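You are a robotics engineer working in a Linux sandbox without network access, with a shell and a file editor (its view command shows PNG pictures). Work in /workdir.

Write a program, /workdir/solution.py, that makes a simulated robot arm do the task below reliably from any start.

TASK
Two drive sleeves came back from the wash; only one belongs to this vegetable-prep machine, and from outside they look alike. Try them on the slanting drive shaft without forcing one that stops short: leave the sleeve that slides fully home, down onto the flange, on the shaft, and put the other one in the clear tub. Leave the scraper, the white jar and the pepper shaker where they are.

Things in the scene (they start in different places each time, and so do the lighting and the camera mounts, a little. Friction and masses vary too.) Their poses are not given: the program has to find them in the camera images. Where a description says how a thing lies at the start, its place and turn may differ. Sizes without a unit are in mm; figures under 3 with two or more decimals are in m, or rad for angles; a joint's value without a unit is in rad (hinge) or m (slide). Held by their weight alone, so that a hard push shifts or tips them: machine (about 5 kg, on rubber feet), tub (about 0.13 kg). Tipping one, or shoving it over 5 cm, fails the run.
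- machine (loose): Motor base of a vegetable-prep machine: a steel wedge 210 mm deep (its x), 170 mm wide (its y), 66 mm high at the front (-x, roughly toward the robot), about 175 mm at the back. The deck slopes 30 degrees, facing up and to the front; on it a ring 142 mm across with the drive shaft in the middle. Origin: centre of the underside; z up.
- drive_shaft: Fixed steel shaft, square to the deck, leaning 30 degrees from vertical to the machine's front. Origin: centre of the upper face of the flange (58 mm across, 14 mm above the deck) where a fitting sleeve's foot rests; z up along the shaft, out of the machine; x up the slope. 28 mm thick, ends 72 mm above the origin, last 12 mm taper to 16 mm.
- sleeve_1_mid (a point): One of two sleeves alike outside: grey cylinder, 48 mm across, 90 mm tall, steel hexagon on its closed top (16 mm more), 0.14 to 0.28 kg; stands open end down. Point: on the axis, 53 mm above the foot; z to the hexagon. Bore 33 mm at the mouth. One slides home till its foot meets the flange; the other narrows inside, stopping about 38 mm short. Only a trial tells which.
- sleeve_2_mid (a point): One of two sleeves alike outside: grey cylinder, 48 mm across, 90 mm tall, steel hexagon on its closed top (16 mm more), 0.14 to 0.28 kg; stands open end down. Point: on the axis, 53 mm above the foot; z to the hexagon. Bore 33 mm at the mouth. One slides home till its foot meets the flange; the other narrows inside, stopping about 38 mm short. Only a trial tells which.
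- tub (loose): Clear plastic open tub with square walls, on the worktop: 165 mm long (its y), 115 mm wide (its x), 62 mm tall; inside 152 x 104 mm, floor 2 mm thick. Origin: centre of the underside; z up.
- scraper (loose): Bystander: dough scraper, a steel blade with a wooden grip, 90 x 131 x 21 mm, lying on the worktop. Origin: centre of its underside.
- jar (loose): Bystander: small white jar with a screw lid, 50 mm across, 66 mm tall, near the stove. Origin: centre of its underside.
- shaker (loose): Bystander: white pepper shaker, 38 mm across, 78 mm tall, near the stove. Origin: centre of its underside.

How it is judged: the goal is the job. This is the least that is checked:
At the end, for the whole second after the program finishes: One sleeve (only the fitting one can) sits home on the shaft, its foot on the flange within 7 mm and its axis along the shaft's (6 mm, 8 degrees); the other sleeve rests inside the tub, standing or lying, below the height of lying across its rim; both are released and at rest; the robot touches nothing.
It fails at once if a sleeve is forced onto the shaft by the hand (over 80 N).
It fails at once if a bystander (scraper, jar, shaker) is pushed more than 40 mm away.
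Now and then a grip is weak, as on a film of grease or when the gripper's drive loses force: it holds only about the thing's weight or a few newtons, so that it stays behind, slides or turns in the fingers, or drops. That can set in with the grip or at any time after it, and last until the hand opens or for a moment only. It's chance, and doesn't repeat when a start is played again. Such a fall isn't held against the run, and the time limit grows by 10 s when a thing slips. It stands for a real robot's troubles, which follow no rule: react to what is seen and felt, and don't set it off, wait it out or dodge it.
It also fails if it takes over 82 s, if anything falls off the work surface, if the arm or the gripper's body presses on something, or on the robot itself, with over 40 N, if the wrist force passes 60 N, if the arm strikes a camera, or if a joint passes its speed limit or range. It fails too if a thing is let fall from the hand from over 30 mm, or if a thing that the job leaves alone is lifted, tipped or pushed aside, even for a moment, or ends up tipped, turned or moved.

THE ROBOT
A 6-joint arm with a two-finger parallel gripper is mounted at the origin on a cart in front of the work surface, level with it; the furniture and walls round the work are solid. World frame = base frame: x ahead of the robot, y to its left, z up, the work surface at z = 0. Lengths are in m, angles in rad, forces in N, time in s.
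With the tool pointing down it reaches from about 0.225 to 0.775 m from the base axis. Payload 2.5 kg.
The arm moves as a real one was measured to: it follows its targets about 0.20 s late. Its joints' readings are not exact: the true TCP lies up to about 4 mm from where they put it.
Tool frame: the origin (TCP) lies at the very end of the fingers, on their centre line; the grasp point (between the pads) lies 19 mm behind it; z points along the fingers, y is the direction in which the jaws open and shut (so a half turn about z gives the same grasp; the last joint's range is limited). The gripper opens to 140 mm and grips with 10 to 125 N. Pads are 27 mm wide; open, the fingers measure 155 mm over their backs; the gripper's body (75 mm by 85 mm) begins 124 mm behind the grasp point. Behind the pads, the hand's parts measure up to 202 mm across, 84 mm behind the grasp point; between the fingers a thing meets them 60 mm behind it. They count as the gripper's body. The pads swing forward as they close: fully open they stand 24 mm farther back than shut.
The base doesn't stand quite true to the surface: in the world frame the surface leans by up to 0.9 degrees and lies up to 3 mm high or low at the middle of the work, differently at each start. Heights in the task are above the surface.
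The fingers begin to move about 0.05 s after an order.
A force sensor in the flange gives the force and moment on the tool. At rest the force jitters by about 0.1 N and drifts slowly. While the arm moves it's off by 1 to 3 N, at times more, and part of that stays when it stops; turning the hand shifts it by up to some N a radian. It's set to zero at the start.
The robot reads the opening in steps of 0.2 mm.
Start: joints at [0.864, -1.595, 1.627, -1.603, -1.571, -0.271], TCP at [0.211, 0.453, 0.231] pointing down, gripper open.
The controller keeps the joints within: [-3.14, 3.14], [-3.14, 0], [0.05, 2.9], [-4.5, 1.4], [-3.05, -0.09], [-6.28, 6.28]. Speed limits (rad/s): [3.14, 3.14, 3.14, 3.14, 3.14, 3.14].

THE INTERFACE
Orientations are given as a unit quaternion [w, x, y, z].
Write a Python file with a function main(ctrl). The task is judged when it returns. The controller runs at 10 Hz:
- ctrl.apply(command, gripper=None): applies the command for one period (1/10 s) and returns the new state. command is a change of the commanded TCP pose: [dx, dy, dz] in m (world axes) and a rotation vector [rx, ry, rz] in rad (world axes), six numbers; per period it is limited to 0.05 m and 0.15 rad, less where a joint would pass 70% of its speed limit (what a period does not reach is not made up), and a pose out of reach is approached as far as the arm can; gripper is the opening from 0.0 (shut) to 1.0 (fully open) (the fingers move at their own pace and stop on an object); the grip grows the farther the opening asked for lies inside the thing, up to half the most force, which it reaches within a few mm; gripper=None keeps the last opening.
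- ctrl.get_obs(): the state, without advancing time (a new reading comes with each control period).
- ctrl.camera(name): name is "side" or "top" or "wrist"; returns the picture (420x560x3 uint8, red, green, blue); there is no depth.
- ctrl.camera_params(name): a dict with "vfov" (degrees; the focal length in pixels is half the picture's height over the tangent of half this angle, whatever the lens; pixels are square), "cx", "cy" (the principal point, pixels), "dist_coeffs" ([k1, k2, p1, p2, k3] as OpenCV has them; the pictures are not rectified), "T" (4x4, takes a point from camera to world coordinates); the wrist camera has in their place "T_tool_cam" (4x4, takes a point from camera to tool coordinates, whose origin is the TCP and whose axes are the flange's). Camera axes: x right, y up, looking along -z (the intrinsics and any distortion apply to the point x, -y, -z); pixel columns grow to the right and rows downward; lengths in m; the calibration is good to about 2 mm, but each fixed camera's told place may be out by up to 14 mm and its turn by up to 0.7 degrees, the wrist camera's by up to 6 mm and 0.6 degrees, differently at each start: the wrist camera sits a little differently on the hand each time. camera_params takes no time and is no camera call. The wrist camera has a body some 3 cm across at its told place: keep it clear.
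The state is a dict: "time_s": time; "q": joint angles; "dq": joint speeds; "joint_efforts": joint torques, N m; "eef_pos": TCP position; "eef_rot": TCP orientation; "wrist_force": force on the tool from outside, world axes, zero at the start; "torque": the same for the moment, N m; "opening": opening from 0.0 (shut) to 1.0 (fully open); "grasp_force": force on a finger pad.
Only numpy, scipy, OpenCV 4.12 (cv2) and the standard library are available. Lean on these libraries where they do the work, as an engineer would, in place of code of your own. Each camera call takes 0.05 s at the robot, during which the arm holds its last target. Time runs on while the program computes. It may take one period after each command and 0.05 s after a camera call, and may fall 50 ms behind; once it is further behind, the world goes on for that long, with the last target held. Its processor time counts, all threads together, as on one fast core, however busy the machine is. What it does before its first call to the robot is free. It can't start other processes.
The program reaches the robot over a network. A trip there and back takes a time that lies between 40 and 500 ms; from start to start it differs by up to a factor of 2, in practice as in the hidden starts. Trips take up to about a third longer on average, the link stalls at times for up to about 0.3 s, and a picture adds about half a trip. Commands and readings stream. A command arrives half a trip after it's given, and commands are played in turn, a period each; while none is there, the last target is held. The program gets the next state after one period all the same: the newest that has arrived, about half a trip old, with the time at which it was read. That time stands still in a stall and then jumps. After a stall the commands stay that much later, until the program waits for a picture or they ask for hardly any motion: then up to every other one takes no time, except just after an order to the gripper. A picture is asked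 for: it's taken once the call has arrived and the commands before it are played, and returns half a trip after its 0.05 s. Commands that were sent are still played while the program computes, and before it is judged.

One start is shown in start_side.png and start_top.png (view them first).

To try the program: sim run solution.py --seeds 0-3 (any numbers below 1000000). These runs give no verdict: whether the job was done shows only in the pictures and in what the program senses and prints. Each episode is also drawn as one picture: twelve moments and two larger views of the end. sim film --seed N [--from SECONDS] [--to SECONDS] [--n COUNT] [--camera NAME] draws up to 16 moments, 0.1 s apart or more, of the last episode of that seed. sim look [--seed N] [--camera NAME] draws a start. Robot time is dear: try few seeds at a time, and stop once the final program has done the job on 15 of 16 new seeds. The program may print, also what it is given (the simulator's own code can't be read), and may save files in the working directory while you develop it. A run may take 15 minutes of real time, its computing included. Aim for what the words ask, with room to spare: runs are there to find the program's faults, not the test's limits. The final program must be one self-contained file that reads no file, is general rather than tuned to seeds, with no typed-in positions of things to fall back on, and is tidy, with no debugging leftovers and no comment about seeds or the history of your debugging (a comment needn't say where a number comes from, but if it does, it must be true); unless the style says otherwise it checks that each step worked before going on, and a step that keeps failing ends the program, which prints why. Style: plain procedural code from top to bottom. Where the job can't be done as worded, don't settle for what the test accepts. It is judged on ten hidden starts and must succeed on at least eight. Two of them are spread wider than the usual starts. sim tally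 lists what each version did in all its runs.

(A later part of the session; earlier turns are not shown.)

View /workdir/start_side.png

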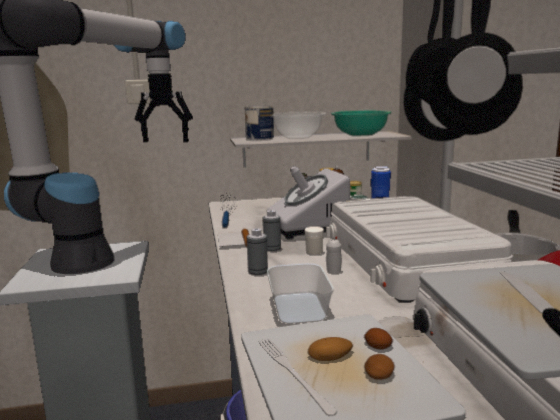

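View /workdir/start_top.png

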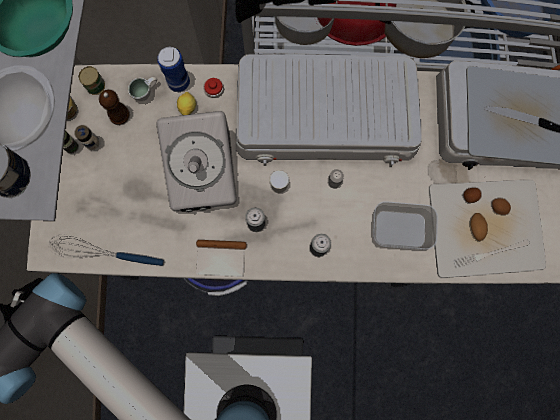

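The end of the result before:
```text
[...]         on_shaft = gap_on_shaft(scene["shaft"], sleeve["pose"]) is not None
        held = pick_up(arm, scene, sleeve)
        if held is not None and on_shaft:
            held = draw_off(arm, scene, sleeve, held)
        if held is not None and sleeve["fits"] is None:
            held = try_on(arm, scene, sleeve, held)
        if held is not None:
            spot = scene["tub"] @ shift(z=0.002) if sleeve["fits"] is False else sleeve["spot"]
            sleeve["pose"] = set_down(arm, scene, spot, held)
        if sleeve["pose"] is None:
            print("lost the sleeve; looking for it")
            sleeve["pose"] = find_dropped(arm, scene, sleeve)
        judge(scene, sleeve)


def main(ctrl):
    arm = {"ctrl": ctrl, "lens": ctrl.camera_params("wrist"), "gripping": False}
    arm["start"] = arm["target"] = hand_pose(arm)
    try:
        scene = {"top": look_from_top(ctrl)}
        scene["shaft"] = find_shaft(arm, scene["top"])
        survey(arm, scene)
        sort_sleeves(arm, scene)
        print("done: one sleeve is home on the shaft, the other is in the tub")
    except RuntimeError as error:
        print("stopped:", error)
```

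```bash
cd /workdir && sim run solution.py --seeds 208-215; python3 -c "
import cv2;print(cv2.imread('pics/film_50_200.png').shape)"
```

View /workdir/pics/film_50_207.png

```text
seed 208: ran (49.48 s, 3.71 s of it while the program computed)
  peaks (forces smoothed over 0.04 s; joint_speed as a share of its limit): {'wrist_N': 19.55, 'joint_speed': 0.32}
  printed:
    trial: short
    trial: home
    done: one sleeve is home on the shaft, the other is in the tub
seed 209: ran (49.02 s, 3.45 s of it while the program computed)
  peaks (forces smoothed over 0.04 s; joint_speed as a share of its limit): {'wrist_N': 15.12, 'joint_speed': 0.45}
  printed:
    trial: short
    trial: home
    done: one sleeve is home on the shaft, the other is in the tub
seed 210: ran (48.29 s, 3.3 s of it while the program computed)
  peaks (forces smoothed over 0.04 s; joint_speed as a share of its limit): {'wrist_N': 23.41, 'joint_speed': 0.33}
  printed:
    trial: short
    trial: home
    done: one sleeve is home on the shaft, the other is in the tub
seed 211: ran (38.06 s, 3.66 s of it while the program computed)
  peaks (forces smoothed over 0.04 s; joint_speed as a share of its limit): {'wrist_N': 24.6, 'joint_speed': 0.34}
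  printed:
    trial: home
    done: one sleeve is home on the shaft, the other is in the tub
seed 212: ran (49.23 s, 3.4 s of it while the program computed)
  peaks (forces smoothed over 0.04 s; joint_speed as a share of its limit): {'wrist_N': 27.04, 'joint_speed': 0.38}
  printed:
    trial: short
    trial: home
    done: one sleeve is home on the shaft, the other is in the tub
seed 213: ran (37.83 s, 3.17 s of it while the program computed)
  peaks (forces smoothed over 0.04 s; joint_speed as a share of its limit): {'wrist_N': 15.03, 'joint_speed': 0.35}
  printed:
    trial: home
    done: one sleeve is home on the shaft, the other is in the tub
seed 214: ran (49.68 s, 3.17 s of it while the program computed)
  peaks (forces smoothed over 0.04 s; joint_speed as a share of its limit): {'wrist_N': 27.1, 'joint_speed': 0.38}
  printed:
    trial: short
    trial: home
    done: one sleeve is home on the shaft, the other is in the tub
seed 215: ran (39.27 s, 3.56 s of it while the program computed)
  peaks (forces smoothed over 0.04 s; joint_speed as a share of its limit): {'wrist_N': 20.27, 'joint_speed': 0.43}
  printed:
    trial: home
    done: one sleeve is home on the shaft, the other is in the tub
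seed 208 drawn, picture: /workdir/pics/film_58_208.png
seed 209 drawn, picture: /workdir/pics/film_58_209.png
seed 210 drawn, picture: /workdir/pics/film_58_210.png
seed 211 drawn, picture: /workdir/pics/film_58_211.png
seed 212 drawn, picture: /workdir/pics/film_58_212.png
seed 213 drawn, picture: /workdir/pics/film_58_213.png
seed 214 drawn, picture: /workdir/pics/film_58_214.png
seed 215 drawn, picture: /workdir/pics/film_58_215.png
8 run
(1125, 1200, 3)
```

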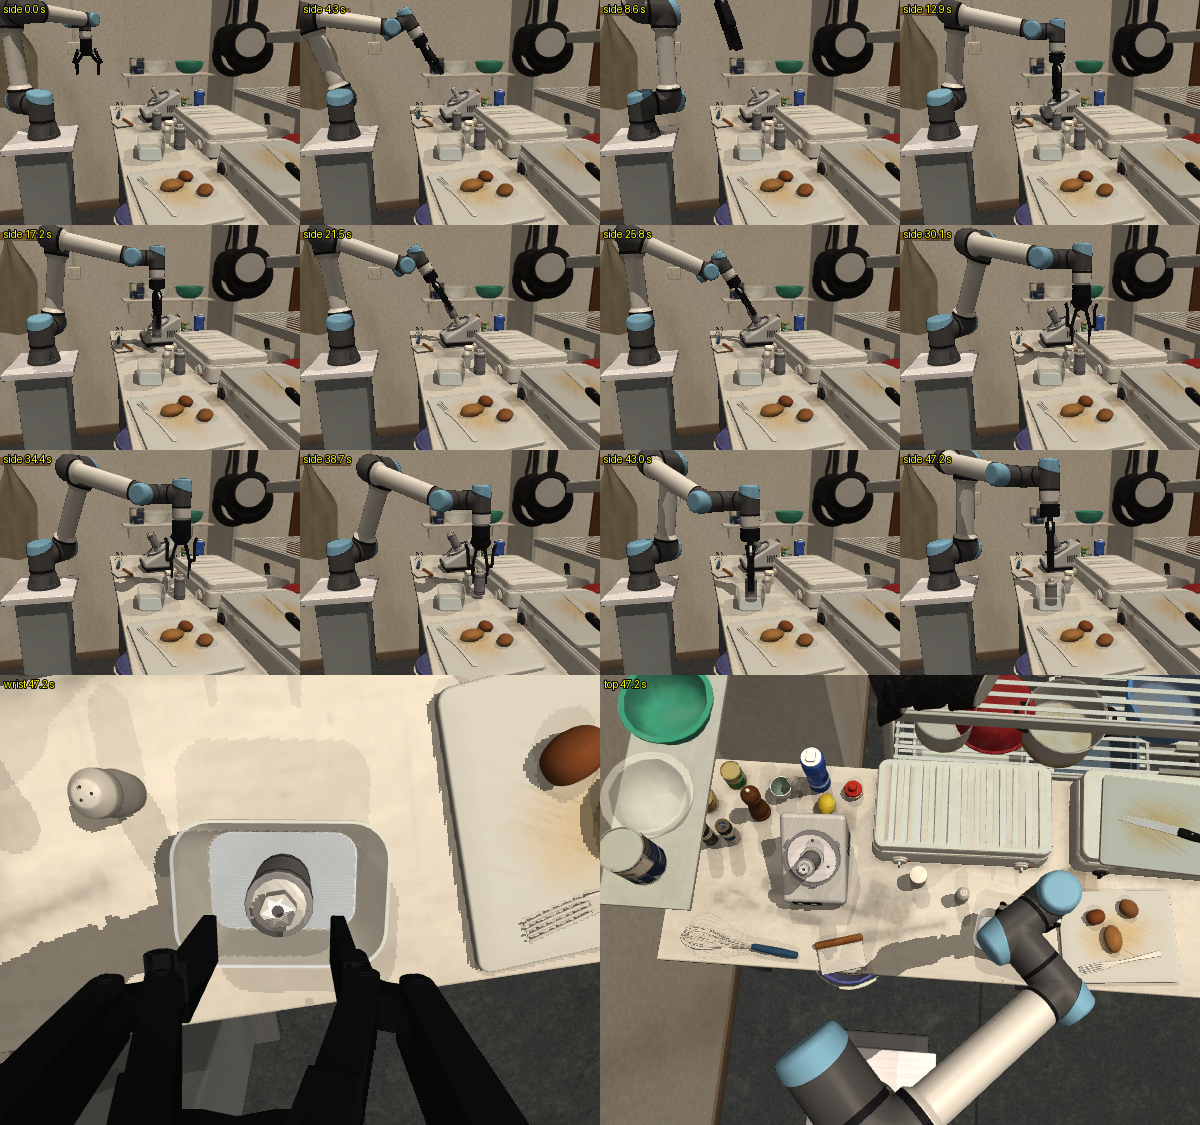

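```bash
cd /workdir && cat > mont.py <<'E'
import cv2,numpy as np,glob
for name,seeds in (("a",range(200,208)),("b",range(208,216))):
    rows=[]
    for s in seeds:
        im=cv2.imread(glob.glob(f"pics/film_*_{s}.png")[0])
        start=cv2.resize(im[70:190,90:250],(400,300),interpolation=cv2.INTER_CUBIC)
        end=cv2.resize(im[520:640,990:1150],(400,300),interpolation=cv2.INTER_CUBIC)
        w=cv2.resize(im[675:,:600],(400,300)); t=im[720:1020,700:1100]
        r=np.hstack([start,end,w,t]); cv2.putText(r,str(s),(5,25),0,0.9,(0,0,255),2); rows.append(r)
    cv2.imwrite(f"m_{name}1.png",np.vstack(rows[:4])); cv2.imwrite(f"m_{name}2.png",np.vstack(rows[4:]))
E
python3 mont.py; sim tally | tail -40; md5sum solution.py
```

View /workdir/m_a1.png

View /workdir/m_a2.png

View /workdir/m_b1.png

View /workdir/m_b2.png

```text
versions 1-2: 5 runs
version 3, probe2.py: 1 runs, on seeds 0; peak wrist force 61 N, highest fall 0 mm, largest shift of a thing to be left alone 0 mm
version 4, dev.py: 2 runs, on seeds 0-1; peak wrist force 24 N, highest fall 0 mm, largest shift of a thing to be left alone 0 mm
version 5, dev.py: 6 runs, on seeds 2-7; peak wrist force 50 N, highest fall 0 mm, largest shift of a thing to be left alone 0 mm
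version 6, dev.py: 1 runs, on seeds 4; peak wrist force 60 N, highest fall 162 mm, largest shift of a thing to be left alone 0 mm
version 7, dev.py: 2 runs, on seeds 1-2; peak wrist force 20 N, highest fall 1144 mm, largest shift of a thing to be left alone 4 mm
version 8, dev.py: 2 runs, on seeds 5-6; peak wrist force 18 N, highest fall 106 mm, largest shift of a thing to be left alone 3 mm
version 9, dev.py: 8 runs, on seeds 8-15; peak wrist force 25 N, highest fall 0 mm, largest shift of a thing to be left alone 0 mm
version 10, dev.py: 5 runs, on seeds 0-3,5; peak wrist force 21 N, highest fall 13 mm, largest shift of a thing to be left alone 0 mm
version 11, dev.py: 3 runs, on seeds 0-2; peak wrist force 22 N, highest fall 8 mm, largest shift of a thing to be left alone 0 mm
version 12, dev.py: 1 runs, on seeds 1; peak wrist force 16 N, highest fall 4 mm, largest shift of a thing to be left alone 0 mm
version 13, dev.py: 6 runs, on seeds 105,110-111,123,129,146; peak wrist force 22 N, highest fall 0 mm, largest shift of a thing to be left alone 0 mm
version 14, solution.py as it stands: 16 runs, on seeds 200-215; peak wrist force 27 N, highest fall 0 mm, largest shift of a thing to be left alone 0 mm
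3afb1c45add10f66b063ae5165650d08  solution.py
```

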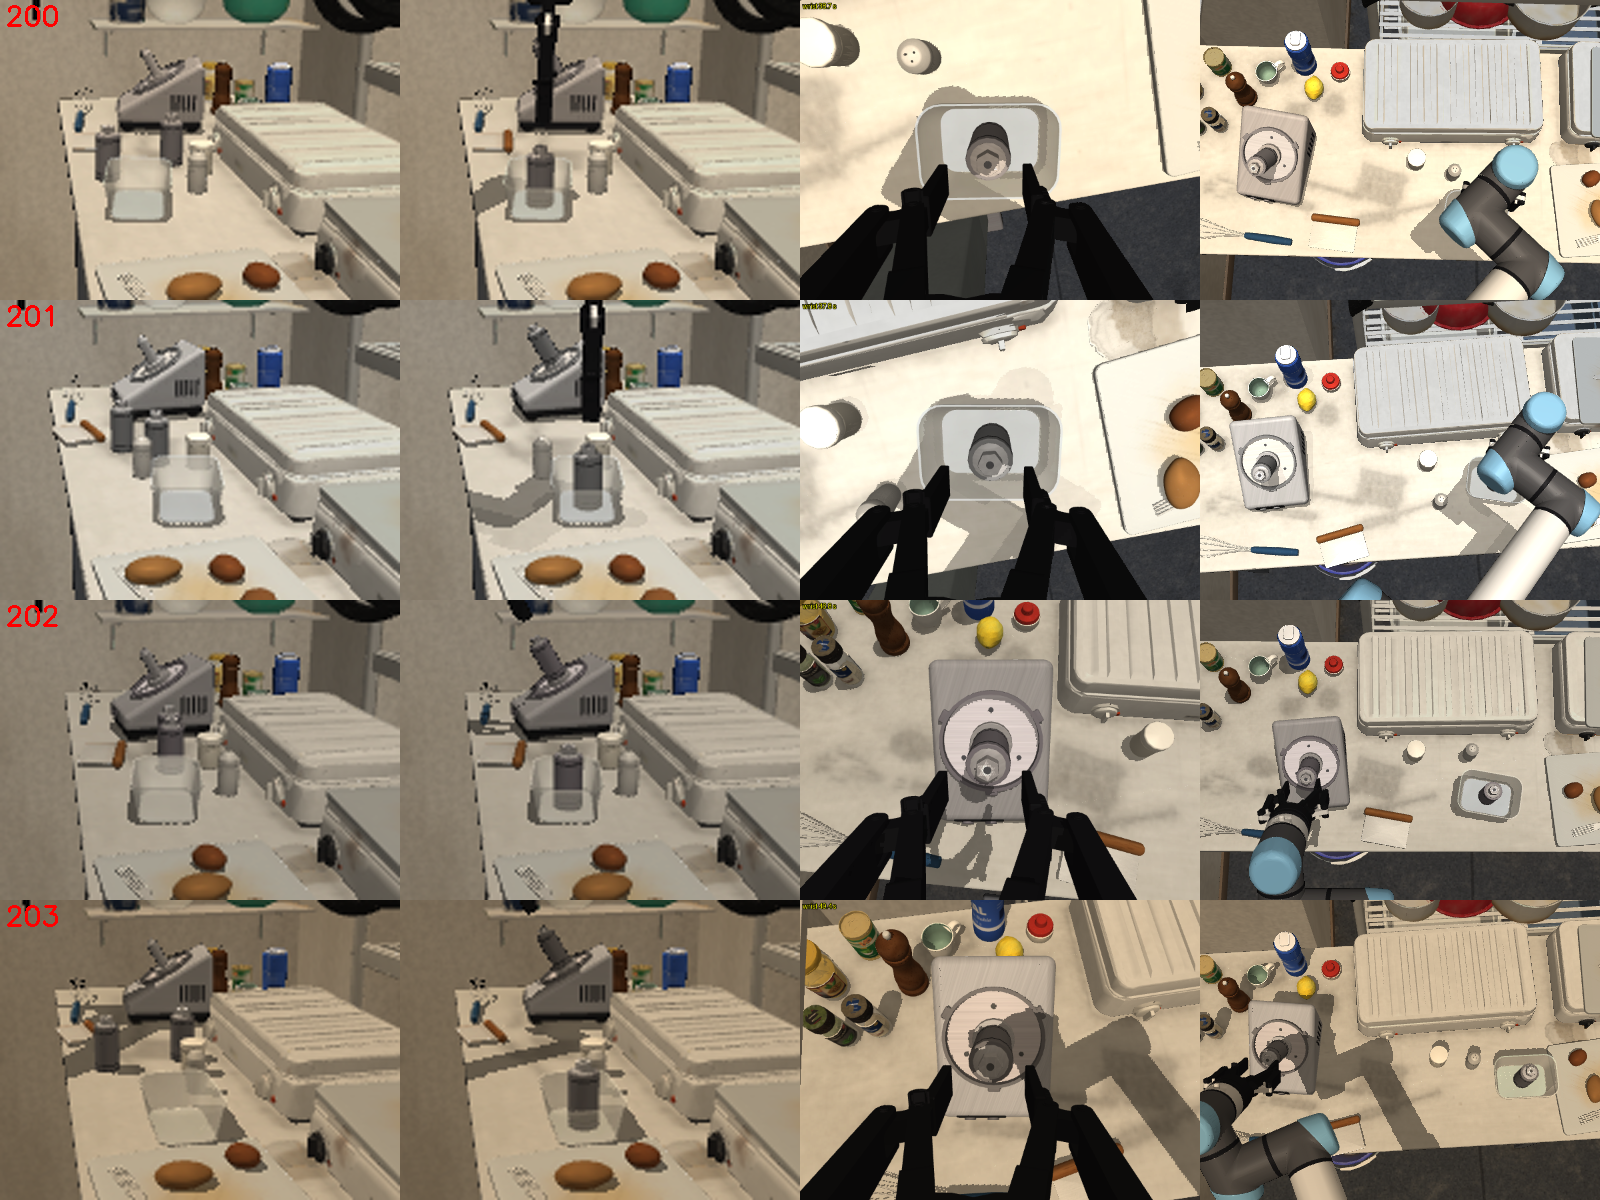

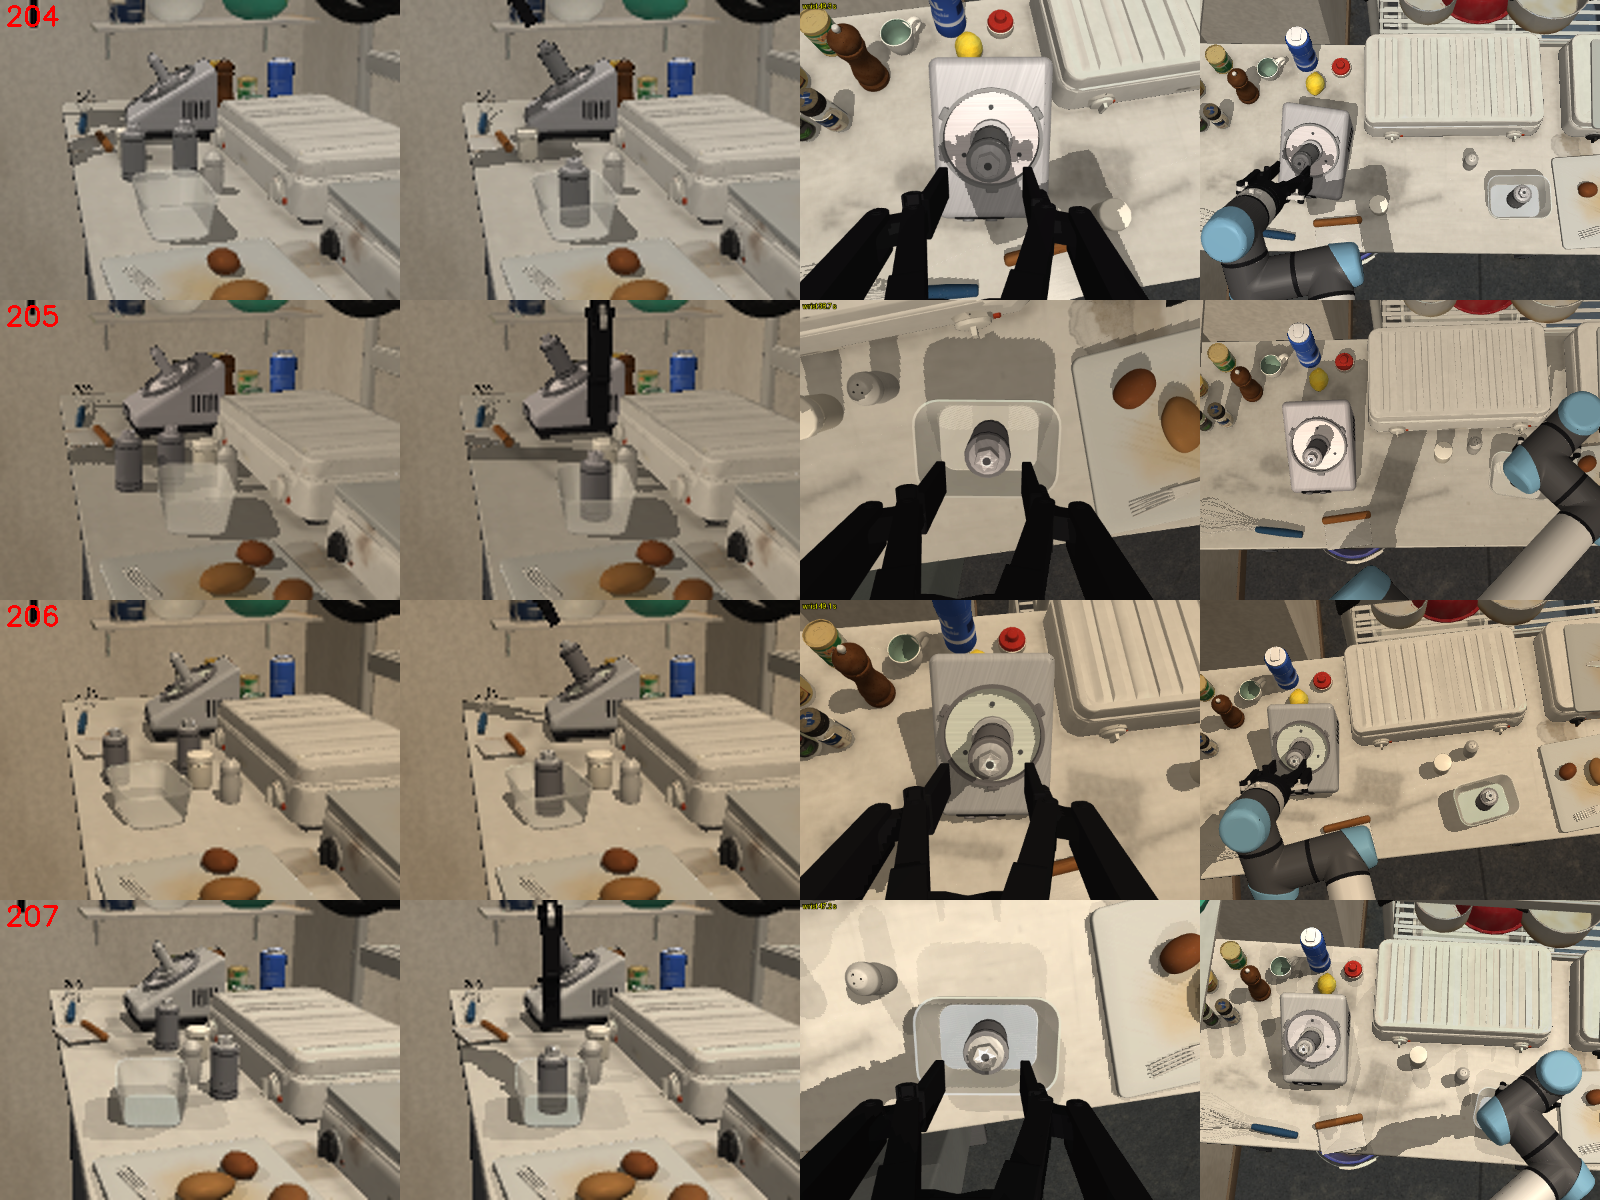

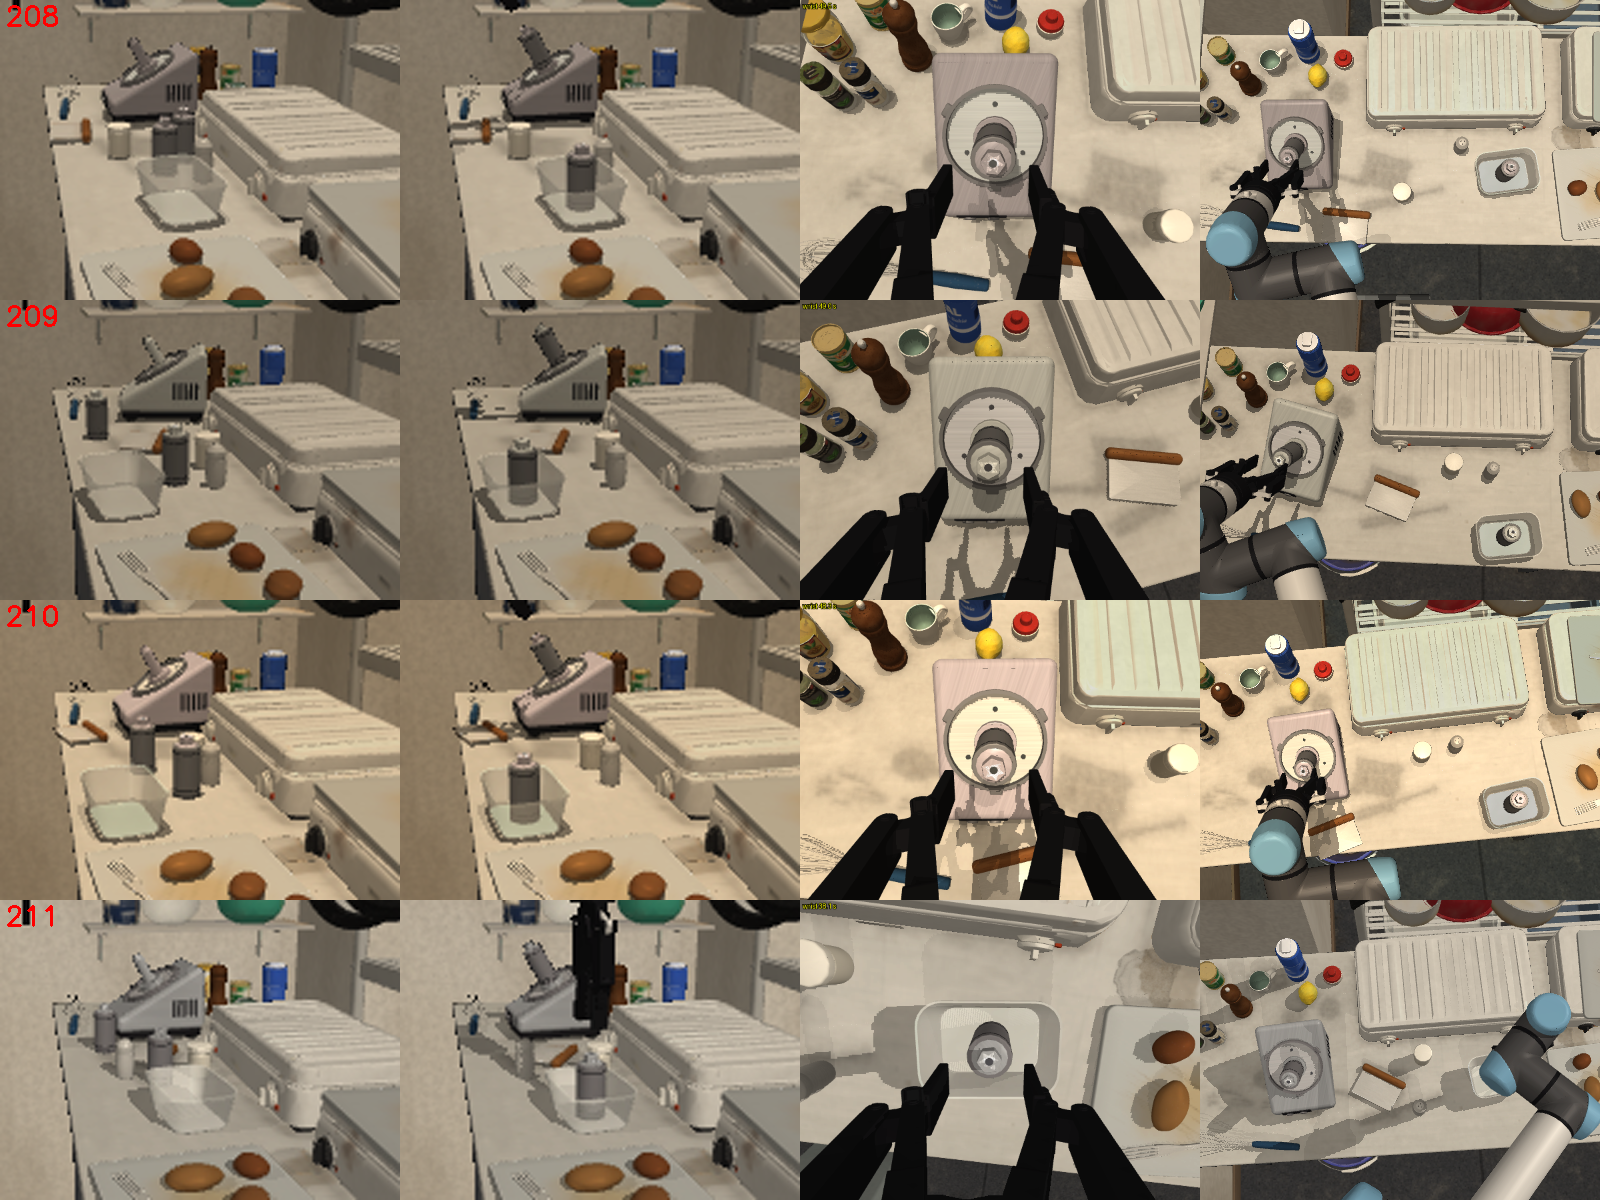

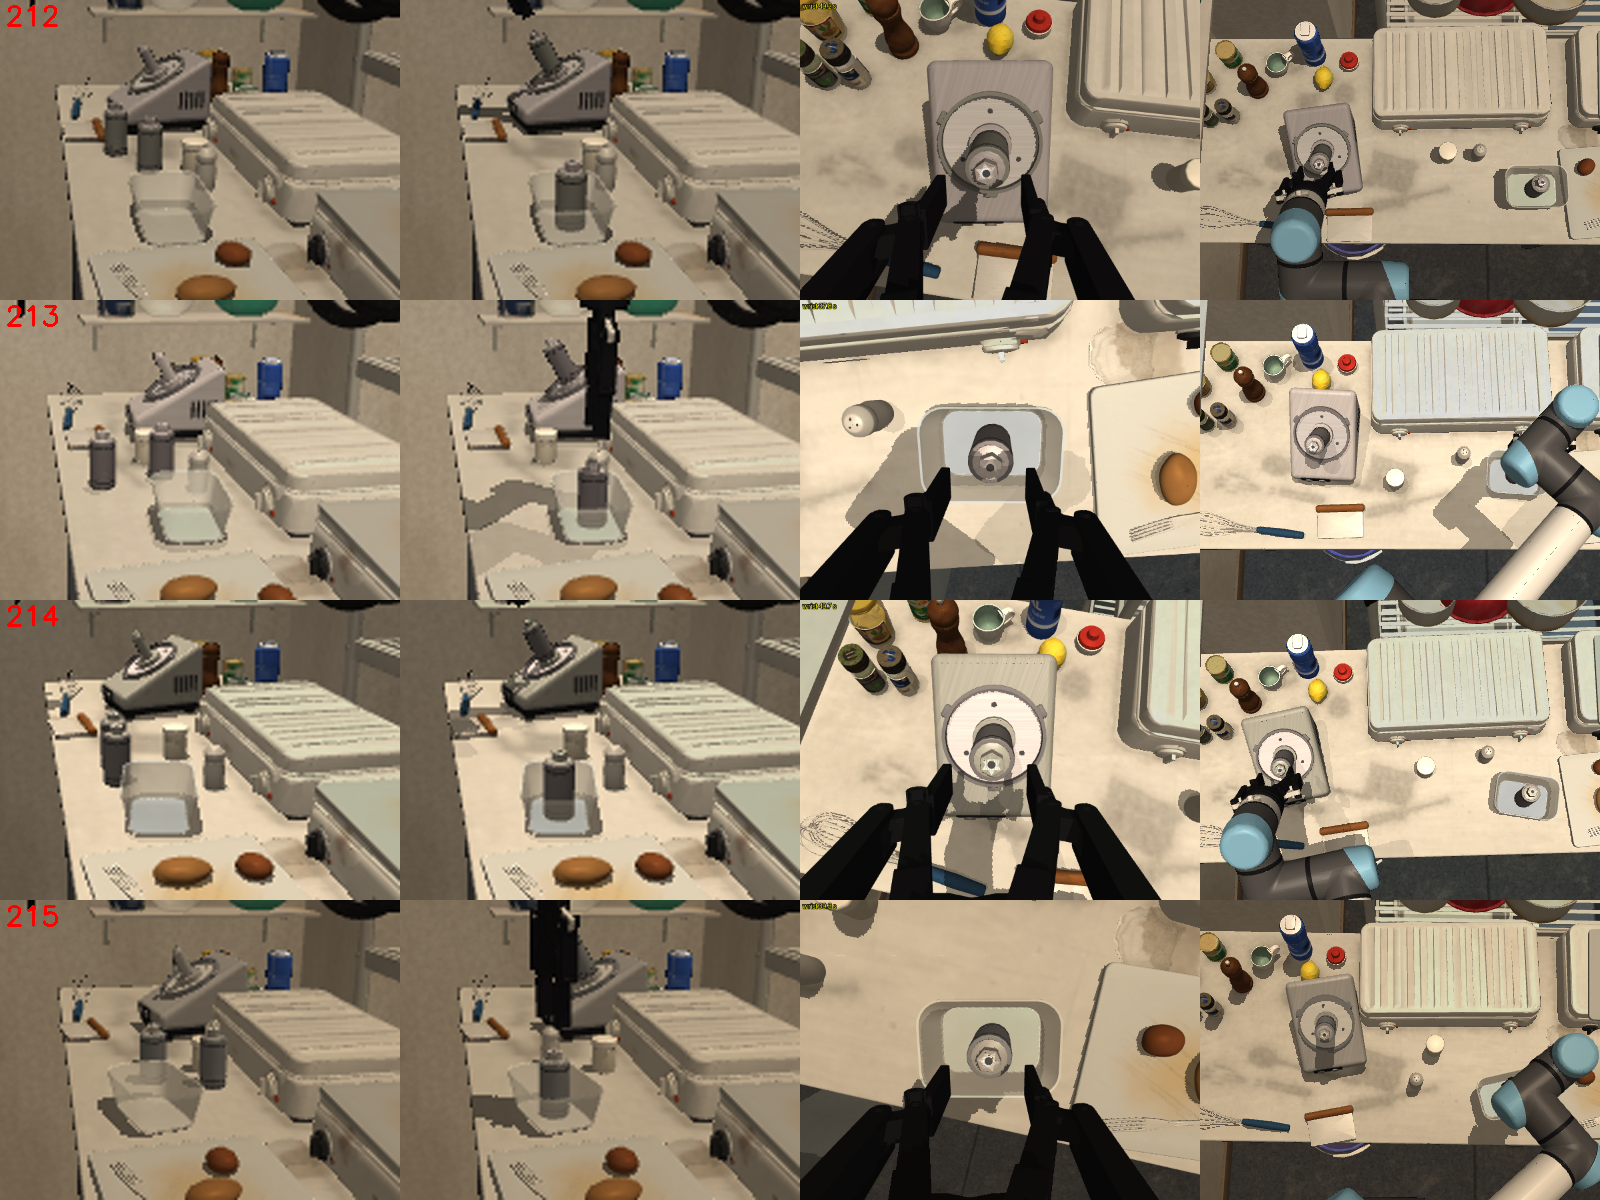

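```bash
cd /workdir && sed -n 325,697p solution.py; cat t19.py; cat off.py; cat wrap.py
```

```text
    """
    frame, back, slack = guess @ shift(*pivot), shift(*-np.array(pivot)), np.array(slack)

    def moved(change):
        return frame @ pose(Rotation.from_rotvec((change * slack)[3:]), (change * slack)[:3]) @ back

    def misses(change, matches):
        where = moved(change)
        parts = [((project(view, transform(where, points)) - pixels) * normals).sum(1)
                 for view, points, pixels, normals in matches]
        return np.concatenate(parts + [0.5 * change])

    change = np.zeros(6)
    for reach in reaches:
        matches, shown_count, full_count = [], 0, 0
        for view in views:
            edges = visible_edges(view, outline, moved(change))
            pixels, normals, met, shown = nearest_edges(view, placed(moved(change), edges), reach)
            matches.append((view, edges[met, :3], pixels[met], normals[met]))
            shown_count, full_count = shown_count + shown.sum(), len(edges)
        result = least_squares(misses, change, args=(matches,), loss="cauchy",
                               f_scale=max(0.5, reach / 3), max_nfev=8)
        change = result.x
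    return moved(change), (abs(result.fun[:-6]) < 1.2).sum() / max(shown_count, 0.5 * full_count)


# ---------------------------------------------------------------- the arm

def hand_pose(arm):
    state = arm["ctrl"].get_obs()
    return pose(Rotation.from_quat(state["eef_rot"], scalar_first=True), state["eef_pos"])


def step(arm, target=None, width=None):
    """One control period toward a hand pose and an opening; None keeps the last one."""
    last = arm["target"]
    arm["target"] = last if target is None else target
    spin = Rotation.from_matrix(arm["target"][:3, :3] @ last[:3, :3].T).as_rotvec()
    return arm["ctrl"].apply(np.r_[arm["target"][:3, 3] - last[:3, 3], spin],
                             None if width is None else width / FULL_WIDTH)


def has_dropped(arm):
    """True if the pads, having gripped, no longer press on anything."""
    return arm["gripping"] and arm["ctrl"].get_obs()["grasp_force"] < 0.05


def smooth_path(waypoints, speed):
    """One pose per period along the waypoints, with the corners and both ends rounded."""
    positions = np.array(waypoints)[:, :3, 3]
    rotations = Rotation.from_matrix(np.array(waypoints)[:, :3, :3])
    durations = np.maximum(np.linalg.norm(np.diff(positions, axis=0), axis=1) / speed,
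                           (rotations[1:] * rotations[:-1].inv()).magnitude() / TURN_SPEED)
    times = np.r_[0, np.cumsum(durations + 1e-3)]
    window = 5 if times[-1] > 0.4 else 3
    ticks = np.clip(np.arange(1 - window // 2, 10 * times[-1] + window // 2 + 1) / 10, 0, times[-1])
    positions = np.column_stack([np.interp(ticks, times, column) for column in positions.T])
    positions = uniform_filter1d(positions, window, axis=0, mode="nearest")
    matrices = uniform_filter1d(Slerp(times, rotations)(ticks).as_matrix(), window, axis=0, mode="nearest")
    return [pose(*pair) for pair in zip(Rotation.from_matrix(matrices), positions)]


def move(arm, waypoints, speed, width=None):
    """Go through the waypoints and wait for the hand to arrive. False after a bump or a drop."""
    goal = waypoints[-1]
    rest = np.array(arm["ctrl"].get_obs()["wrist_force"])
    for _ in range(3):
        path = smooth_path([arm["target"], *waypoints], speed)
        for index, target in enumerate(path + [goal] * 15):
            state = step(arm, target, width if index == 0 else None)
            if np.linalg.norm(state["wrist_force"] - rest) > BUMP_FORCE:
                earlier = path[max(min(index, len(path)) - 6, 0)]
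                for retreat in smooth_path([arm["target"], earlier], FREE_SPEED):
                    step(arm, retreat)
                return False
            if has_dropped(arm):
                return False
            miss = relative(goal, hand_pose(arm))
            if (index >= len(path) - 1 and np.linalg.norm(miss[:3, 3]) < 0.0015
                    and Rotation.from_matrix(miss[:3, :3]).magnitude() < 0.008):
                return True
        arm["target"], waypoints = hand_pose(arm), [goal]   # the controller cut some commands short
    raise RuntimeError(f"the arm can't reach {np.round(goal[:3, 3], 3)}")


def travel(arm, scene, goal, speed, width=None):
    """Rise, cross just above the things on the worktop and higher over the machine, and come down."""
    start = arm["target"]
    shares = np.linspace(0, 1, 21)
    track = np.linspace(start[:3, 3], goal[:3, 3], len(shares))
    distances = np.linalg.norm(track[:, :2] - scene["shaft"][:2, 3], axis=1)
    track[:, 2] = np.maximum(np.interp(distances, [0.2, 0.28], [0.28, 0.185]), track[:, 2])
    rotations = Rotation.from_matrix([start[:3, :3], goal[:3, :3]])
    headings = (np.array([heading(start), heading(goal)]) + 2.1) % (2 * np.pi) - 2.1
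    if np.ptp(headings) > 2.6:      # turn by way of the middle heading, or the last joint would wind up
        rotations = Rotation.from_matrix([start[:3, :3], (turn("z", headings.mean()) @ FLIP)[:3, :3], goal[:3, :3]])
    turns = Slerp(np.linspace(0, 1, len(rotations)), rotations)(shares)
    route = [pose(*pair) for pair in zip(turns, track)]
    if not move(arm, route + [goal], speed, width) and not has_dropped(arm):
        raise RuntimeError("the hand bumped into something on its way")


def feel_along(arm, direction, clear, distance):
    """Advance until a touch or for `distance`, slowly after the first `clear`; True on a touch.

    The target never runs far ahead of the measured hand, which bounds the force however late the
    readings are. The hand gives way to sideways forces.
    """
    start, aside, asked = arm["target"], np.zeros(3), 0.0
    state = step(arm)
    rest = np.array(state["wrist_force"])
    for _ in range(120):
        gone = (state["eef_pos"] - start[:3, 3]) @ direction
        force = state["wrist_force"] - rest
        push = -force @ direction
        sideways = force + push * direction
        if np.linalg.norm(sideways) > 3.5:
            aside += np.clip(2e-5 * sideways, -0.0004, 0.0004)
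        if push > TOUCH_FORCE:
            step(arm, shift(*aside + (gone - 0.0008) * direction) @ start)
            step(arm)
            return True
        if gone > distance - 0.001 or has_dropped(arm):
            break
        lead = TOUCH_LEAD + np.clip(clear - gone, 0, 0.008)
        asked = min(gone + lead, asked + 0.003, distance)
        state = step(arm, shift(*aside + asked * direction) @ start)
    return False


def open_hand(arm):
    arm["gripping"] = False
    state = step(arm, width=CLEAR_WIDTH)
    for _ in range(20):
        if state["opening"] * FULL_WIDTH > CLEAR_WIDTH - 0.004:
            return
        state = step(arm)
    raise RuntimeError("the hand doesn't open")


def close_hand(arm):
    """Grip a sleeve with about GRIP_FORCE. False if there is nothing that wide between the pads."""
    width = GRIP_WIDTH
    for _ in range(3):
        states = [step(arm, width=width)] + [step(arm) for _ in range(3)]
        while len(states) < 15 and (states[-1]["opening"] * FULL_WIDTH > width + 0.004
                                    or abs(states[-1]["opening"] - states[-2]["opening"]) > 0.003
                                    or states[-1]["time_s"] == states[-2]["time_s"]):
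            states.append(step(arm))
        lacking = GRIP_FORCE - states[-1]["grasp_force"]
        if abs(lacking) < 5:
            break
        width -= lacking / GRIP_STIFFNESS
    arm["gripping"] = states[-1]["grasp_force"] > 5
    return arm["gripping"]


def let_go(arm):
    open_hand(arm)
    if not move(arm, [arm["target"] @ shift(z=-HOVER)], 0.2):
        raise RuntimeError("the hand caught on something while backing off")


def look(arm):
    """A wrist picture, without the pixels that the fingers cover."""
    picture = arm["ctrl"].camera("wrist")
    hand = hand_pose(arm)
    view = make_view(picture, arm["lens"], hand @ arm["mount"])
    mask_fingers(view, hand, arm["ctrl"].get_obs()["opening"] * FULL_WIDTH)
    return view


def look_from_top(ctrl):
    params = ctrl.camera_params("top")
    return make_view(ctrl.camera("top"), params, np.array(params["T"]))


def look_down_on(arm, scene, x, y):
    """A wide view of the worktop, with (x, y) in the part of the picture that is clear of the hand."""
    travel(arm, scene, shift(x - 0.125, y, 0.40) @ turn("y", -0.31) @ FLIP, FREE_SPEED, FULL_WIDTH)
    return look(arm)


def calibrate_wrist_camera(arm):
    """Correct the camera's told mount so that the fingers appear where they are."""
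    told = np.array(arm["lens"]["T_tool_cam"])
    view = make_view(arm["ctrl"].camera("wrist"), arm["lens"], told)
    fingers = finger_outline(arm["ctrl"].get_obs()["opening"] * FULL_WIDTH)
    (_, guess), = search([view], fingers, [np.eye(4)], square(0.012, 0.0007), blur=1.5)
    seen, support = refine([view], fingers, guess, [0.004] * 3 + [0.005] * 3, pivot=told[:3, 3])
    if support < 0.6:
        raise RuntimeError("the fingers can't be made out in the wrist picture")
    arm["mount"] = relative(seen, told)


# ---------------------------------------------------------------- finding things

def shaft_poses(centre, yaws):
    return [shift(*centre) @ turn("z", yaw) @ turn("y", -SHAFT_LEAN) for yaw in yaws]


def find_shaft(arm, top):
    """The shaft's pose: roughly from the top camera, then from the wrist, looking along it."""
    area = grid(WORK_AREA[:2], WORK_AREA[2:], (0, 0), 0.005)
    (_, shaft), = search([top], RING, shaft_poses((0, 0, FLANGE_HEIGHT), np.radians([-24, -8, 8, 24])), area)
    route = [shift(z=0.06) @ arm["target"]]
    for _ in range(3):
        if not move(arm, route + [shaft @ shift(-0.01, 0, 0.16) @ FLIP], FREE_SPEED):
            raise RuntimeError("the hand bumped into something on its way to the machine")
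        route = []
        calibrate_wrist_camera(arm)
        view = look(arm)
        (_, guess), = search([view], RING, shaft_poses(shaft[:3, 3], [heading(shaft)]), square(0.05, 0.002), 1.5)
        yaws = heading(shaft) + np.radians(np.arange(-30, 31, 2.5))
        (_, guess), = search([view], SCREWS_AND_TIP, shaft_poses(guess[:3, 3], yaws),
                             grid((-0.007, 0.007), (-0.007, 0.007), (-0.009, 0.009), 0.001), 1.2)
        shaft, support = refine([view], SCREWS_AND_TIP, guess, [0.004, 0.004, 0.006, 0.012, 0.008, 0.02], (3, 2))
        if support > 0.75:
            return shaft
    raise RuntimeError("the drive shaft wasn't found")


def find_sleeves_and_tub(views, shaft, area, pixel_size):
    tub_poses = [turn("z", yaw) for yaw in np.radians(np.arange(-90, 90, 7.5))]
    (_, tub), = search(views, TUB, tub_poses, grid(*area, (0, 0), 0.006), blur=0.0024 / pixel_size)
    sleeves = search(views, SLEEVE_TOP, [np.eye(4)], grid(*area, (0, 0), 0.002), count=2,
                     avoid=[(shaft, 0.11), (tub, 0.07)])
    return [where for _, where in sleeves], tub


def survey(arm, scene):
    """Find the sleeves, the tub and the clutter from the wrist, with the top picture to aim it."""
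    shaft = scene["shaft"]
    sleeves, tub = find_sleeves_and_tub([scene["top"]], shaft, (WORK_AREA[:2], WORK_AREA[2:]), 0.0025)
    places = np.array([where[:2, 3] for where in [*sleeves, tub]])
    x, y = np.median(places[:, 0]), np.median(places[:, 1])
    views = []
    for spots in ([(0, 0.12), (0, -0.12)], [(-0.06, -0.25), (-0.06, 0.25)]):
        views += [look_down_on(arm, scene, np.clip(x, 0.48, 0.54) + dx, y + dy) for dx, dy in spots]
        area = (WORK_AREA[:2], (max(y - 0.42, WORK_AREA[2]), y + 0.42))
        sleeves, tub = find_sleeves_and_tub(views, shaft, area, 0.0012)
        fits = [refine(views, sleeve_outline, where, STANDING_SLACK, (3, 2)) for where in sleeves]
        fits.append(refine(views, TUB, tub, [0.005, 0.005, 0.003, 1e-4, 1e-4, 0.06]))
        if min(support for _, support in fits) > 0.5:
            break
    else:
        raise RuntimeError("two sleeves and the tub weren't found")
    scene["sleeves"] = [{"pose": where, "spot": where, "fits": None, "done": False, "attempts": 0}
                        for where, _ in fits[:2]]
    scene["tub"] = fits[2][0]
    scene["clutter"] = find_clutter(scene, views)


def find_clutter(scene, views):
    """What the fingers have to keep clear of besides the job's own things: rows of x, y, radius, height."""
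    top, sleeves = scene["top"], [sleeve["pose"] for sleeve in scene["sleeves"]]
    tops = np.vstack([placed(where, SLEEVE_TOP) for where in sleeves])
    (_, error), = search([top], tops, [np.eye(4)], square(0.04, 0.001))
    top["projection"] = top["projection"] @ error       # the sleeves show how far this camera is out

    views = [*views, top]
    behind = grid((WORK_AREA[0], WORK_AREA[1] + 0.2), WORK_AREA[2:], (0, 0), 0.004)
    (_, stove), = search(views, STOVE, [np.eye(4)], behind, 1.0)
    knobs = [stove @ knob for knob in STOVE_KNOBS]
    rows = box_rows(stove, 0.133, 0.239, 0.1) + [(*knob[:2, 3], 0.021, 0.075) for knob in knobs]

    # The jar and the shaker are sought in front of the stove. The shaker is faint, so its runners-up count too.
    ys = [where[1, 3] for where in [*sleeves, scene["tub"]]]
    far = max(stove[0, 3] - 0.15, *[where[0, 3] for where in sleeves])
    strip = grid((WORK_AREA[0], far), (min(ys) - 0.14, max(ys) + 0.2), (0, 0), 0.0025)
    taken = [(scene["shaft"], 0.11), (scene["tub"], 0.07)]
    taken += [(where, 0.042) for where in sleeves] + [(knob, 0.025) for knob in knobs]
    (_, jar), = search(views, JAR, [np.eye(4)], strip, 1.0, avoid=taken)
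    (_, shaker), *alike = search(views, SHAKER, [np.eye(4)], strip, 1.0, count=3, avoid=taken + [(jar, 0.042)])
    rows += [(*jar[:2, 3], 0.025, 0.066), (*shaker[:2, 3], 0.019, 0.078)]
    rows += [(*where[:2, 3], 0.012, 0.078) for _, where in alike]

    places = grid(WORK_AREA[:2], WORK_AREA[2:], (0.02, 0.02), 0.006)[:, :, 0]
    coloured = sample(top["usable"], project(top, places)) == 0
    return rows + [(x, y, 0.0, 0.04) for x, y, _ in places[coloured]]


def box_rows(centre, half_x, half_y, height):
    """Points round an upright box, as rows of x, y, radius, height."""
    corners = np.array([(1, 1), (-1, 1), (-1, -1), (1, -1), (1, 1)]) * [half_x, half_y]
    points = np.linspace(corners[:-1], corners[1:], 30).reshape(-1, 2)
    level = shift(*centre[:3, 3]) @ turn("z", heading(centre))
    return [(x, y, 0.0, height) for x, y, _ in transform(level, np.pad(points, ((0, 0), (0, 1))))]


def fit_end_on(view, guess):
    """Fit a sleeve seen from its top, whose hexagon is about right but not its distance or lean."""
    dot = guess @ shift(z=0.106)
    sight = dot[:3, 3] - view["eye"]
    sight /= np.linalg.norm(sight)
    poses = [shift(*depth * sight) @ dot @ turn("y", lean) @ shift(z=-0.106)
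             for depth in np.arange(-0.018, 0.019, 0.003) for lean in np.radians(np.arange(-7.5, 8, 2.5))]
    (_, start), = search([view], sleeve_outline, poses, square(0.0024, 0.0008) @ guess[:3, :3].T, 1.0)
    return refine([view], sleeve_outline, start, [0.002, 0.002, 0.004, 0.02, 0.04, 1e-4], (3, 2, 2), (0, 0, 0.09))


def sleeve_on_shaft(view, shaft):
    """The pose of the sleeve that sits on the shaft, or None. The farther out it is, the more it may sag."""
    poses = [shaft @ shift(z=gap) @ turn("z", bearing) @ turn("y", -sag)
             for gap in np.arange(0, SHAFT_LENGTH - 0.008, 0.006)
             for sag in np.arange(0, min(0.05 + 12 * gap, 0.7), 0.05)
             for bearing in ((-0.2, 0, 0.2) if sag > 0.12 else (0,))]
    (_, guess), = search([view], sleeve_outline, poses, square(0.0045, 0.0015) @ shaft[:3, :3].T, 1.5)
    where, support = fit_end_on(view, guess)
    return where if support > 0.72 and gap_on_shaft(shaft, where) is not None else None


def fit_lying(views, guess):
    """Fit a lying sleeve, tried both ways round; returns its pose and the share of its edges met."""
    centre = guess @ shift(z=0.045)
    fits = []
    for way in (np.eye(4), turn("x", np.pi)):
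        poses = [centre @ way @ turn("x", angle) @ shift(z=-0.045) for angle in np.radians(np.arange(-9, 10, 3))]
        (_, start), = search(views, sleeve_outline, poses, square(0.018, 0.0015), 1.2)
        fits.append(refine(views, sleeve_outline, start, LYING_SLACK, (4, 3, 2), (0, 0, 0.045)))
    return max(fits, key=lambda fit: fit[1])


def sleeve_near(views, point, half):
    """The pose of a sleeve that stands or lies within `half` of the point, or None."""
    centre = shift(point[0], point[1])
    (_, guess), = search(views, SLEEVE_TOP, [centre], square(half, 0.0015), 1.2)
    where, support = refine(views, sleeve_outline, guess, STANDING_SLACK, (4, 3, 2))
    if support < 0.7:
        poses = [centre @ turn("z", yaw) @ LYING for yaw in np.radians(np.arange(0, 360, 12))]
        (_, guess), = search(views, sleeve_outline, poses, square(half, 0.004), 2.5)
        where, support = max((where, support), fit_lying(views, guess), key=lambda fit: fit[1])
    return where if support > 0.55 else None


def sleeve_at(view, expected):
    """The pose of a sleeve that should be about where it was, or None."""
    (_, guess), = search([view], sleeve_outline, [expected], square(0.015, 0.001), 1.2)
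    slack = [0.002, 0.003, 0.003, 0.05, 0.01, 1e-4] if is_lying(expected) else STANDING_SLACK
    where, support = refine([view], sleeve_outline, guess, slack, (4, 3, 2), (0, 0, 0.045))
    return where if support > 0.65 else sleeve_near([view], middle(expected), 0.05)


def sleeve_in_hand(arm, view, expected):
    """The sleeve's pose in the tool frame, or None if it isn't between the pads."""
    if has_dropped(arm):
        return None
    hand = hand_pose(arm)
    where, support = refine([view], sleeve_outline, hand @ expected, HELD_SLACK, (4, 2), (0, 0, 0.07))
    if support < 0.8:
        top = hand @ expected @ shift(z=SLEEVE_LENGTH)
        poses = [top @ turn("y", pitch) @ shift(z=-SLEEVE_LENGTH) for pitch in np.radians(np.arange(-48, 49, 6))]
        offsets = grid((-0.04, 0.04), (0, 0), (-0.025, 0.055), 0.002) @ hand[:3, :3].T
        (_, guess), = search([view], sleeve_outline, poses, offsets, 2.5)
        if is_side_grasp(relative(hand, guess)):
            again = refine([view], sleeve_outline, guess, HELD_SLACK, (7, 4, 2), (0, 0, 0.07))
        else:
            again = fit_end_on(view, guess)
        where, support = max((where, support), again, key=lambda fit: fit[1])
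    if support < 0.45:
        return expected     # not made out, but the pads still feel it
    held = relative(hand, where)
    axis = transform(held, np.outer(np.linspace(0, SLEEVE_LENGTH, 19), [0, 0, 1]))
    between_pads = np.any((abs(axis[:, 0]) < 0.0135) & (axis[:, 2] < -0.003))
    return held if between_pads else None


def find_dropped(arm, scene, sleeve):
    """Go back to where the arm stood for the first top picture, and look at what has changed."""
    open_hand(arm)
    travel(arm, scene, arm["start"], FREE_SPEED)
    before, after = scene["top"], look_from_top(arm["ctrl"])
    darker = np.log((before["grey"] + 20) / (after["grey"] + 20))
from off import *
import re
for f in sorted(glob.glob('d/r_*.pkl')):
    D,arm,V=load(f); T=open(f[:-3]+'txt').read().split('\n')
    l=[l for l in T if 'find_shaft' in l][0]; m=re.search(r'<\[([^\]]*)\] z\[([^\]]*)\]',l); p,z=[np.array(g.split(),float) for g in m.groups()]
    sh=shaft_poses(p/1000,[np.arctan2(-z[1],-z[0])])[0]; views=[V(3),V(4)]
    sl,tub=find_sleeves_and_tub(views,sh,((.28,.76),(-.6,.25)),.0012)
    sc=dict(top=make_view(D['shots'][0][1],D['par']['top'],D['par']['top']['T']),shaft=sh,tub=tub,sleeves=[{'pose':w} for w in sl])
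    sc['clutter']=find_clutter(sc,views); r=np.array(sc['clutter'][122:126])[:,:2]*1000
    G=[grasp_pose(sc,s)[0] for s in sc['sleeves']]
    print(f[4:10],r.round().astype(int).tolist(),[(round(np.degrees(heading(h))),round(finger_room(h,obstacles(sc,s))*1000)) for h,s in zip(G,sc['sleeves'])])
import pickle,glob,numpy as np,cv2
import solution as S
from solution import *
np.set_printoptions(precision=2,suppress=True,linewidth=220)
class Fake:
    def __init__(s,D): s.D=D; s.i=0
    def camera(s,n): return s.D['shots'][s.i][1]
    def get_obs(s): return s.D['shots'][s.i][2]
    def camera_params(s,n): return s.D['par'][n]
def load(f,cal=1):
    D=pickle.load(open(f,'rb')); c=Fake(D); arm={'gripping':False,'ctrl':c,'lens':D['par']['wrist']}; c.i=cal; calibrate_wrist_camera(arm)
    def V(i): c.i=i; return look(arm)
    return D,arm,V
def show(view,items,k=3,gam=.7):
    im=cv2.cvtColor(cv2.resize((255*(view['grey']/255)**gam).astype(np.uint8),None,fx=k,fy=k,interpolation=cv2.INTER_CUBIC),cv2.COLOR_GRAY2BGR)
    im[cv2.resize(view['usable'],None,fx=k,fy=k)<.5,0]=120
    for o,w in items:
        for u in project(view,placed(w,visible_edges(view,o,w))[:,:3]): cv2.circle(im,tuple(np.round((u+.5)*k-.5).astype(int)),1+(k>2),(0,255,0),-1)
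    return im

# ======== development wrapper: logs everything
import pickle, time, sys
np.set_printoptions(precision=1,suppress=True,linewidth=220)
class _Proxy:
    def __init__(s,c): s.c=c; s.log=[]; s.shots=[]; s.hook=None
    def apply(s,cmd,g=None):
        if s.hook: g=s.hook(s,g)
        o=s.c.apply(cmd,g); s.log.append((o,np.array(cmd),g)); return o
    def get_obs(s): return s.c.get_obs()
    def camera_params(s,n): return s.c.camera_params(n)
    def camera(s,n):
        im=s.c.camera(n); s.shots.append((n,im,s.c.get_obs())); return im
_P=[None]; _L=[]
def _fmt(r):
    if isinstance(r,np.ndarray) and r.shape==(4,4): return f"<{r[:3,3]*1000} z{r[:3,2]*57.3}>"
    if isinstance(r,(tuple,list)): return '('+', '.join(_fmt(a) for a in r)+')'
    if isinstance(r,(float,np.floating)): return '%.3f'%r
    if isinstance(r,dict): return '{}'
    return str(r)
def _trace(name):
    f=globals()[name]
    def g(*a,**k):
        r=f(*a,**k); o=_P[0].get_obs(); extra=''
        if name=='slide_on' or name=='feel_along' :
            extra=' F'+str(o['wrist_force'])
            if _S: extra+=' hand_in_shaft'+_fmt(relative(_S[0]['shaft'],hand_pose(a[0])))
        if name=='survey': _S.append(a[1]); extra=str(np.array(a[1]['clutter'])[[0,1,2,3,4,6],:2].ravel()*1000)
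        _L.append(f"{o['time_s']:5.1f} #{len(_P[0].shots)-1} {name} {_fmt(r)} g{o['grasp_force']:.0f}{extra}"); return r
    globals()[name]=g
_S=[]
for _n in 'search refine find_shaft survey sleeve_in_hand sleeve_on_shaft sleeve_near find_dropped close_hand feel_along pick_up line_up slide_on set_down draw_off grasp_pose'.split(): _trace(_n)
_main=main
def main(ctrl):
    P=_P[0]=_Proxy(ctrl); par={n:ctrl.camera_params(n) for n in ('top','side','wrist')}
    tag='%d'%int(par['top']['T'][0,3]*1e6); print('tag',tag)
    if '_inject' in globals(): _inject(P)
    try:
        _main(P); P.camera('side'); P.camera('top')
    finally:
        pickle.dump(dict(par=par,shots=P.shots,log=P.log),open(f'/workdir/d/r_{tag}.pkl','wb'))
        open(f'/workdir/d/r_{tag}.txt','w').write('\n'.join(_L)+'\n')
```

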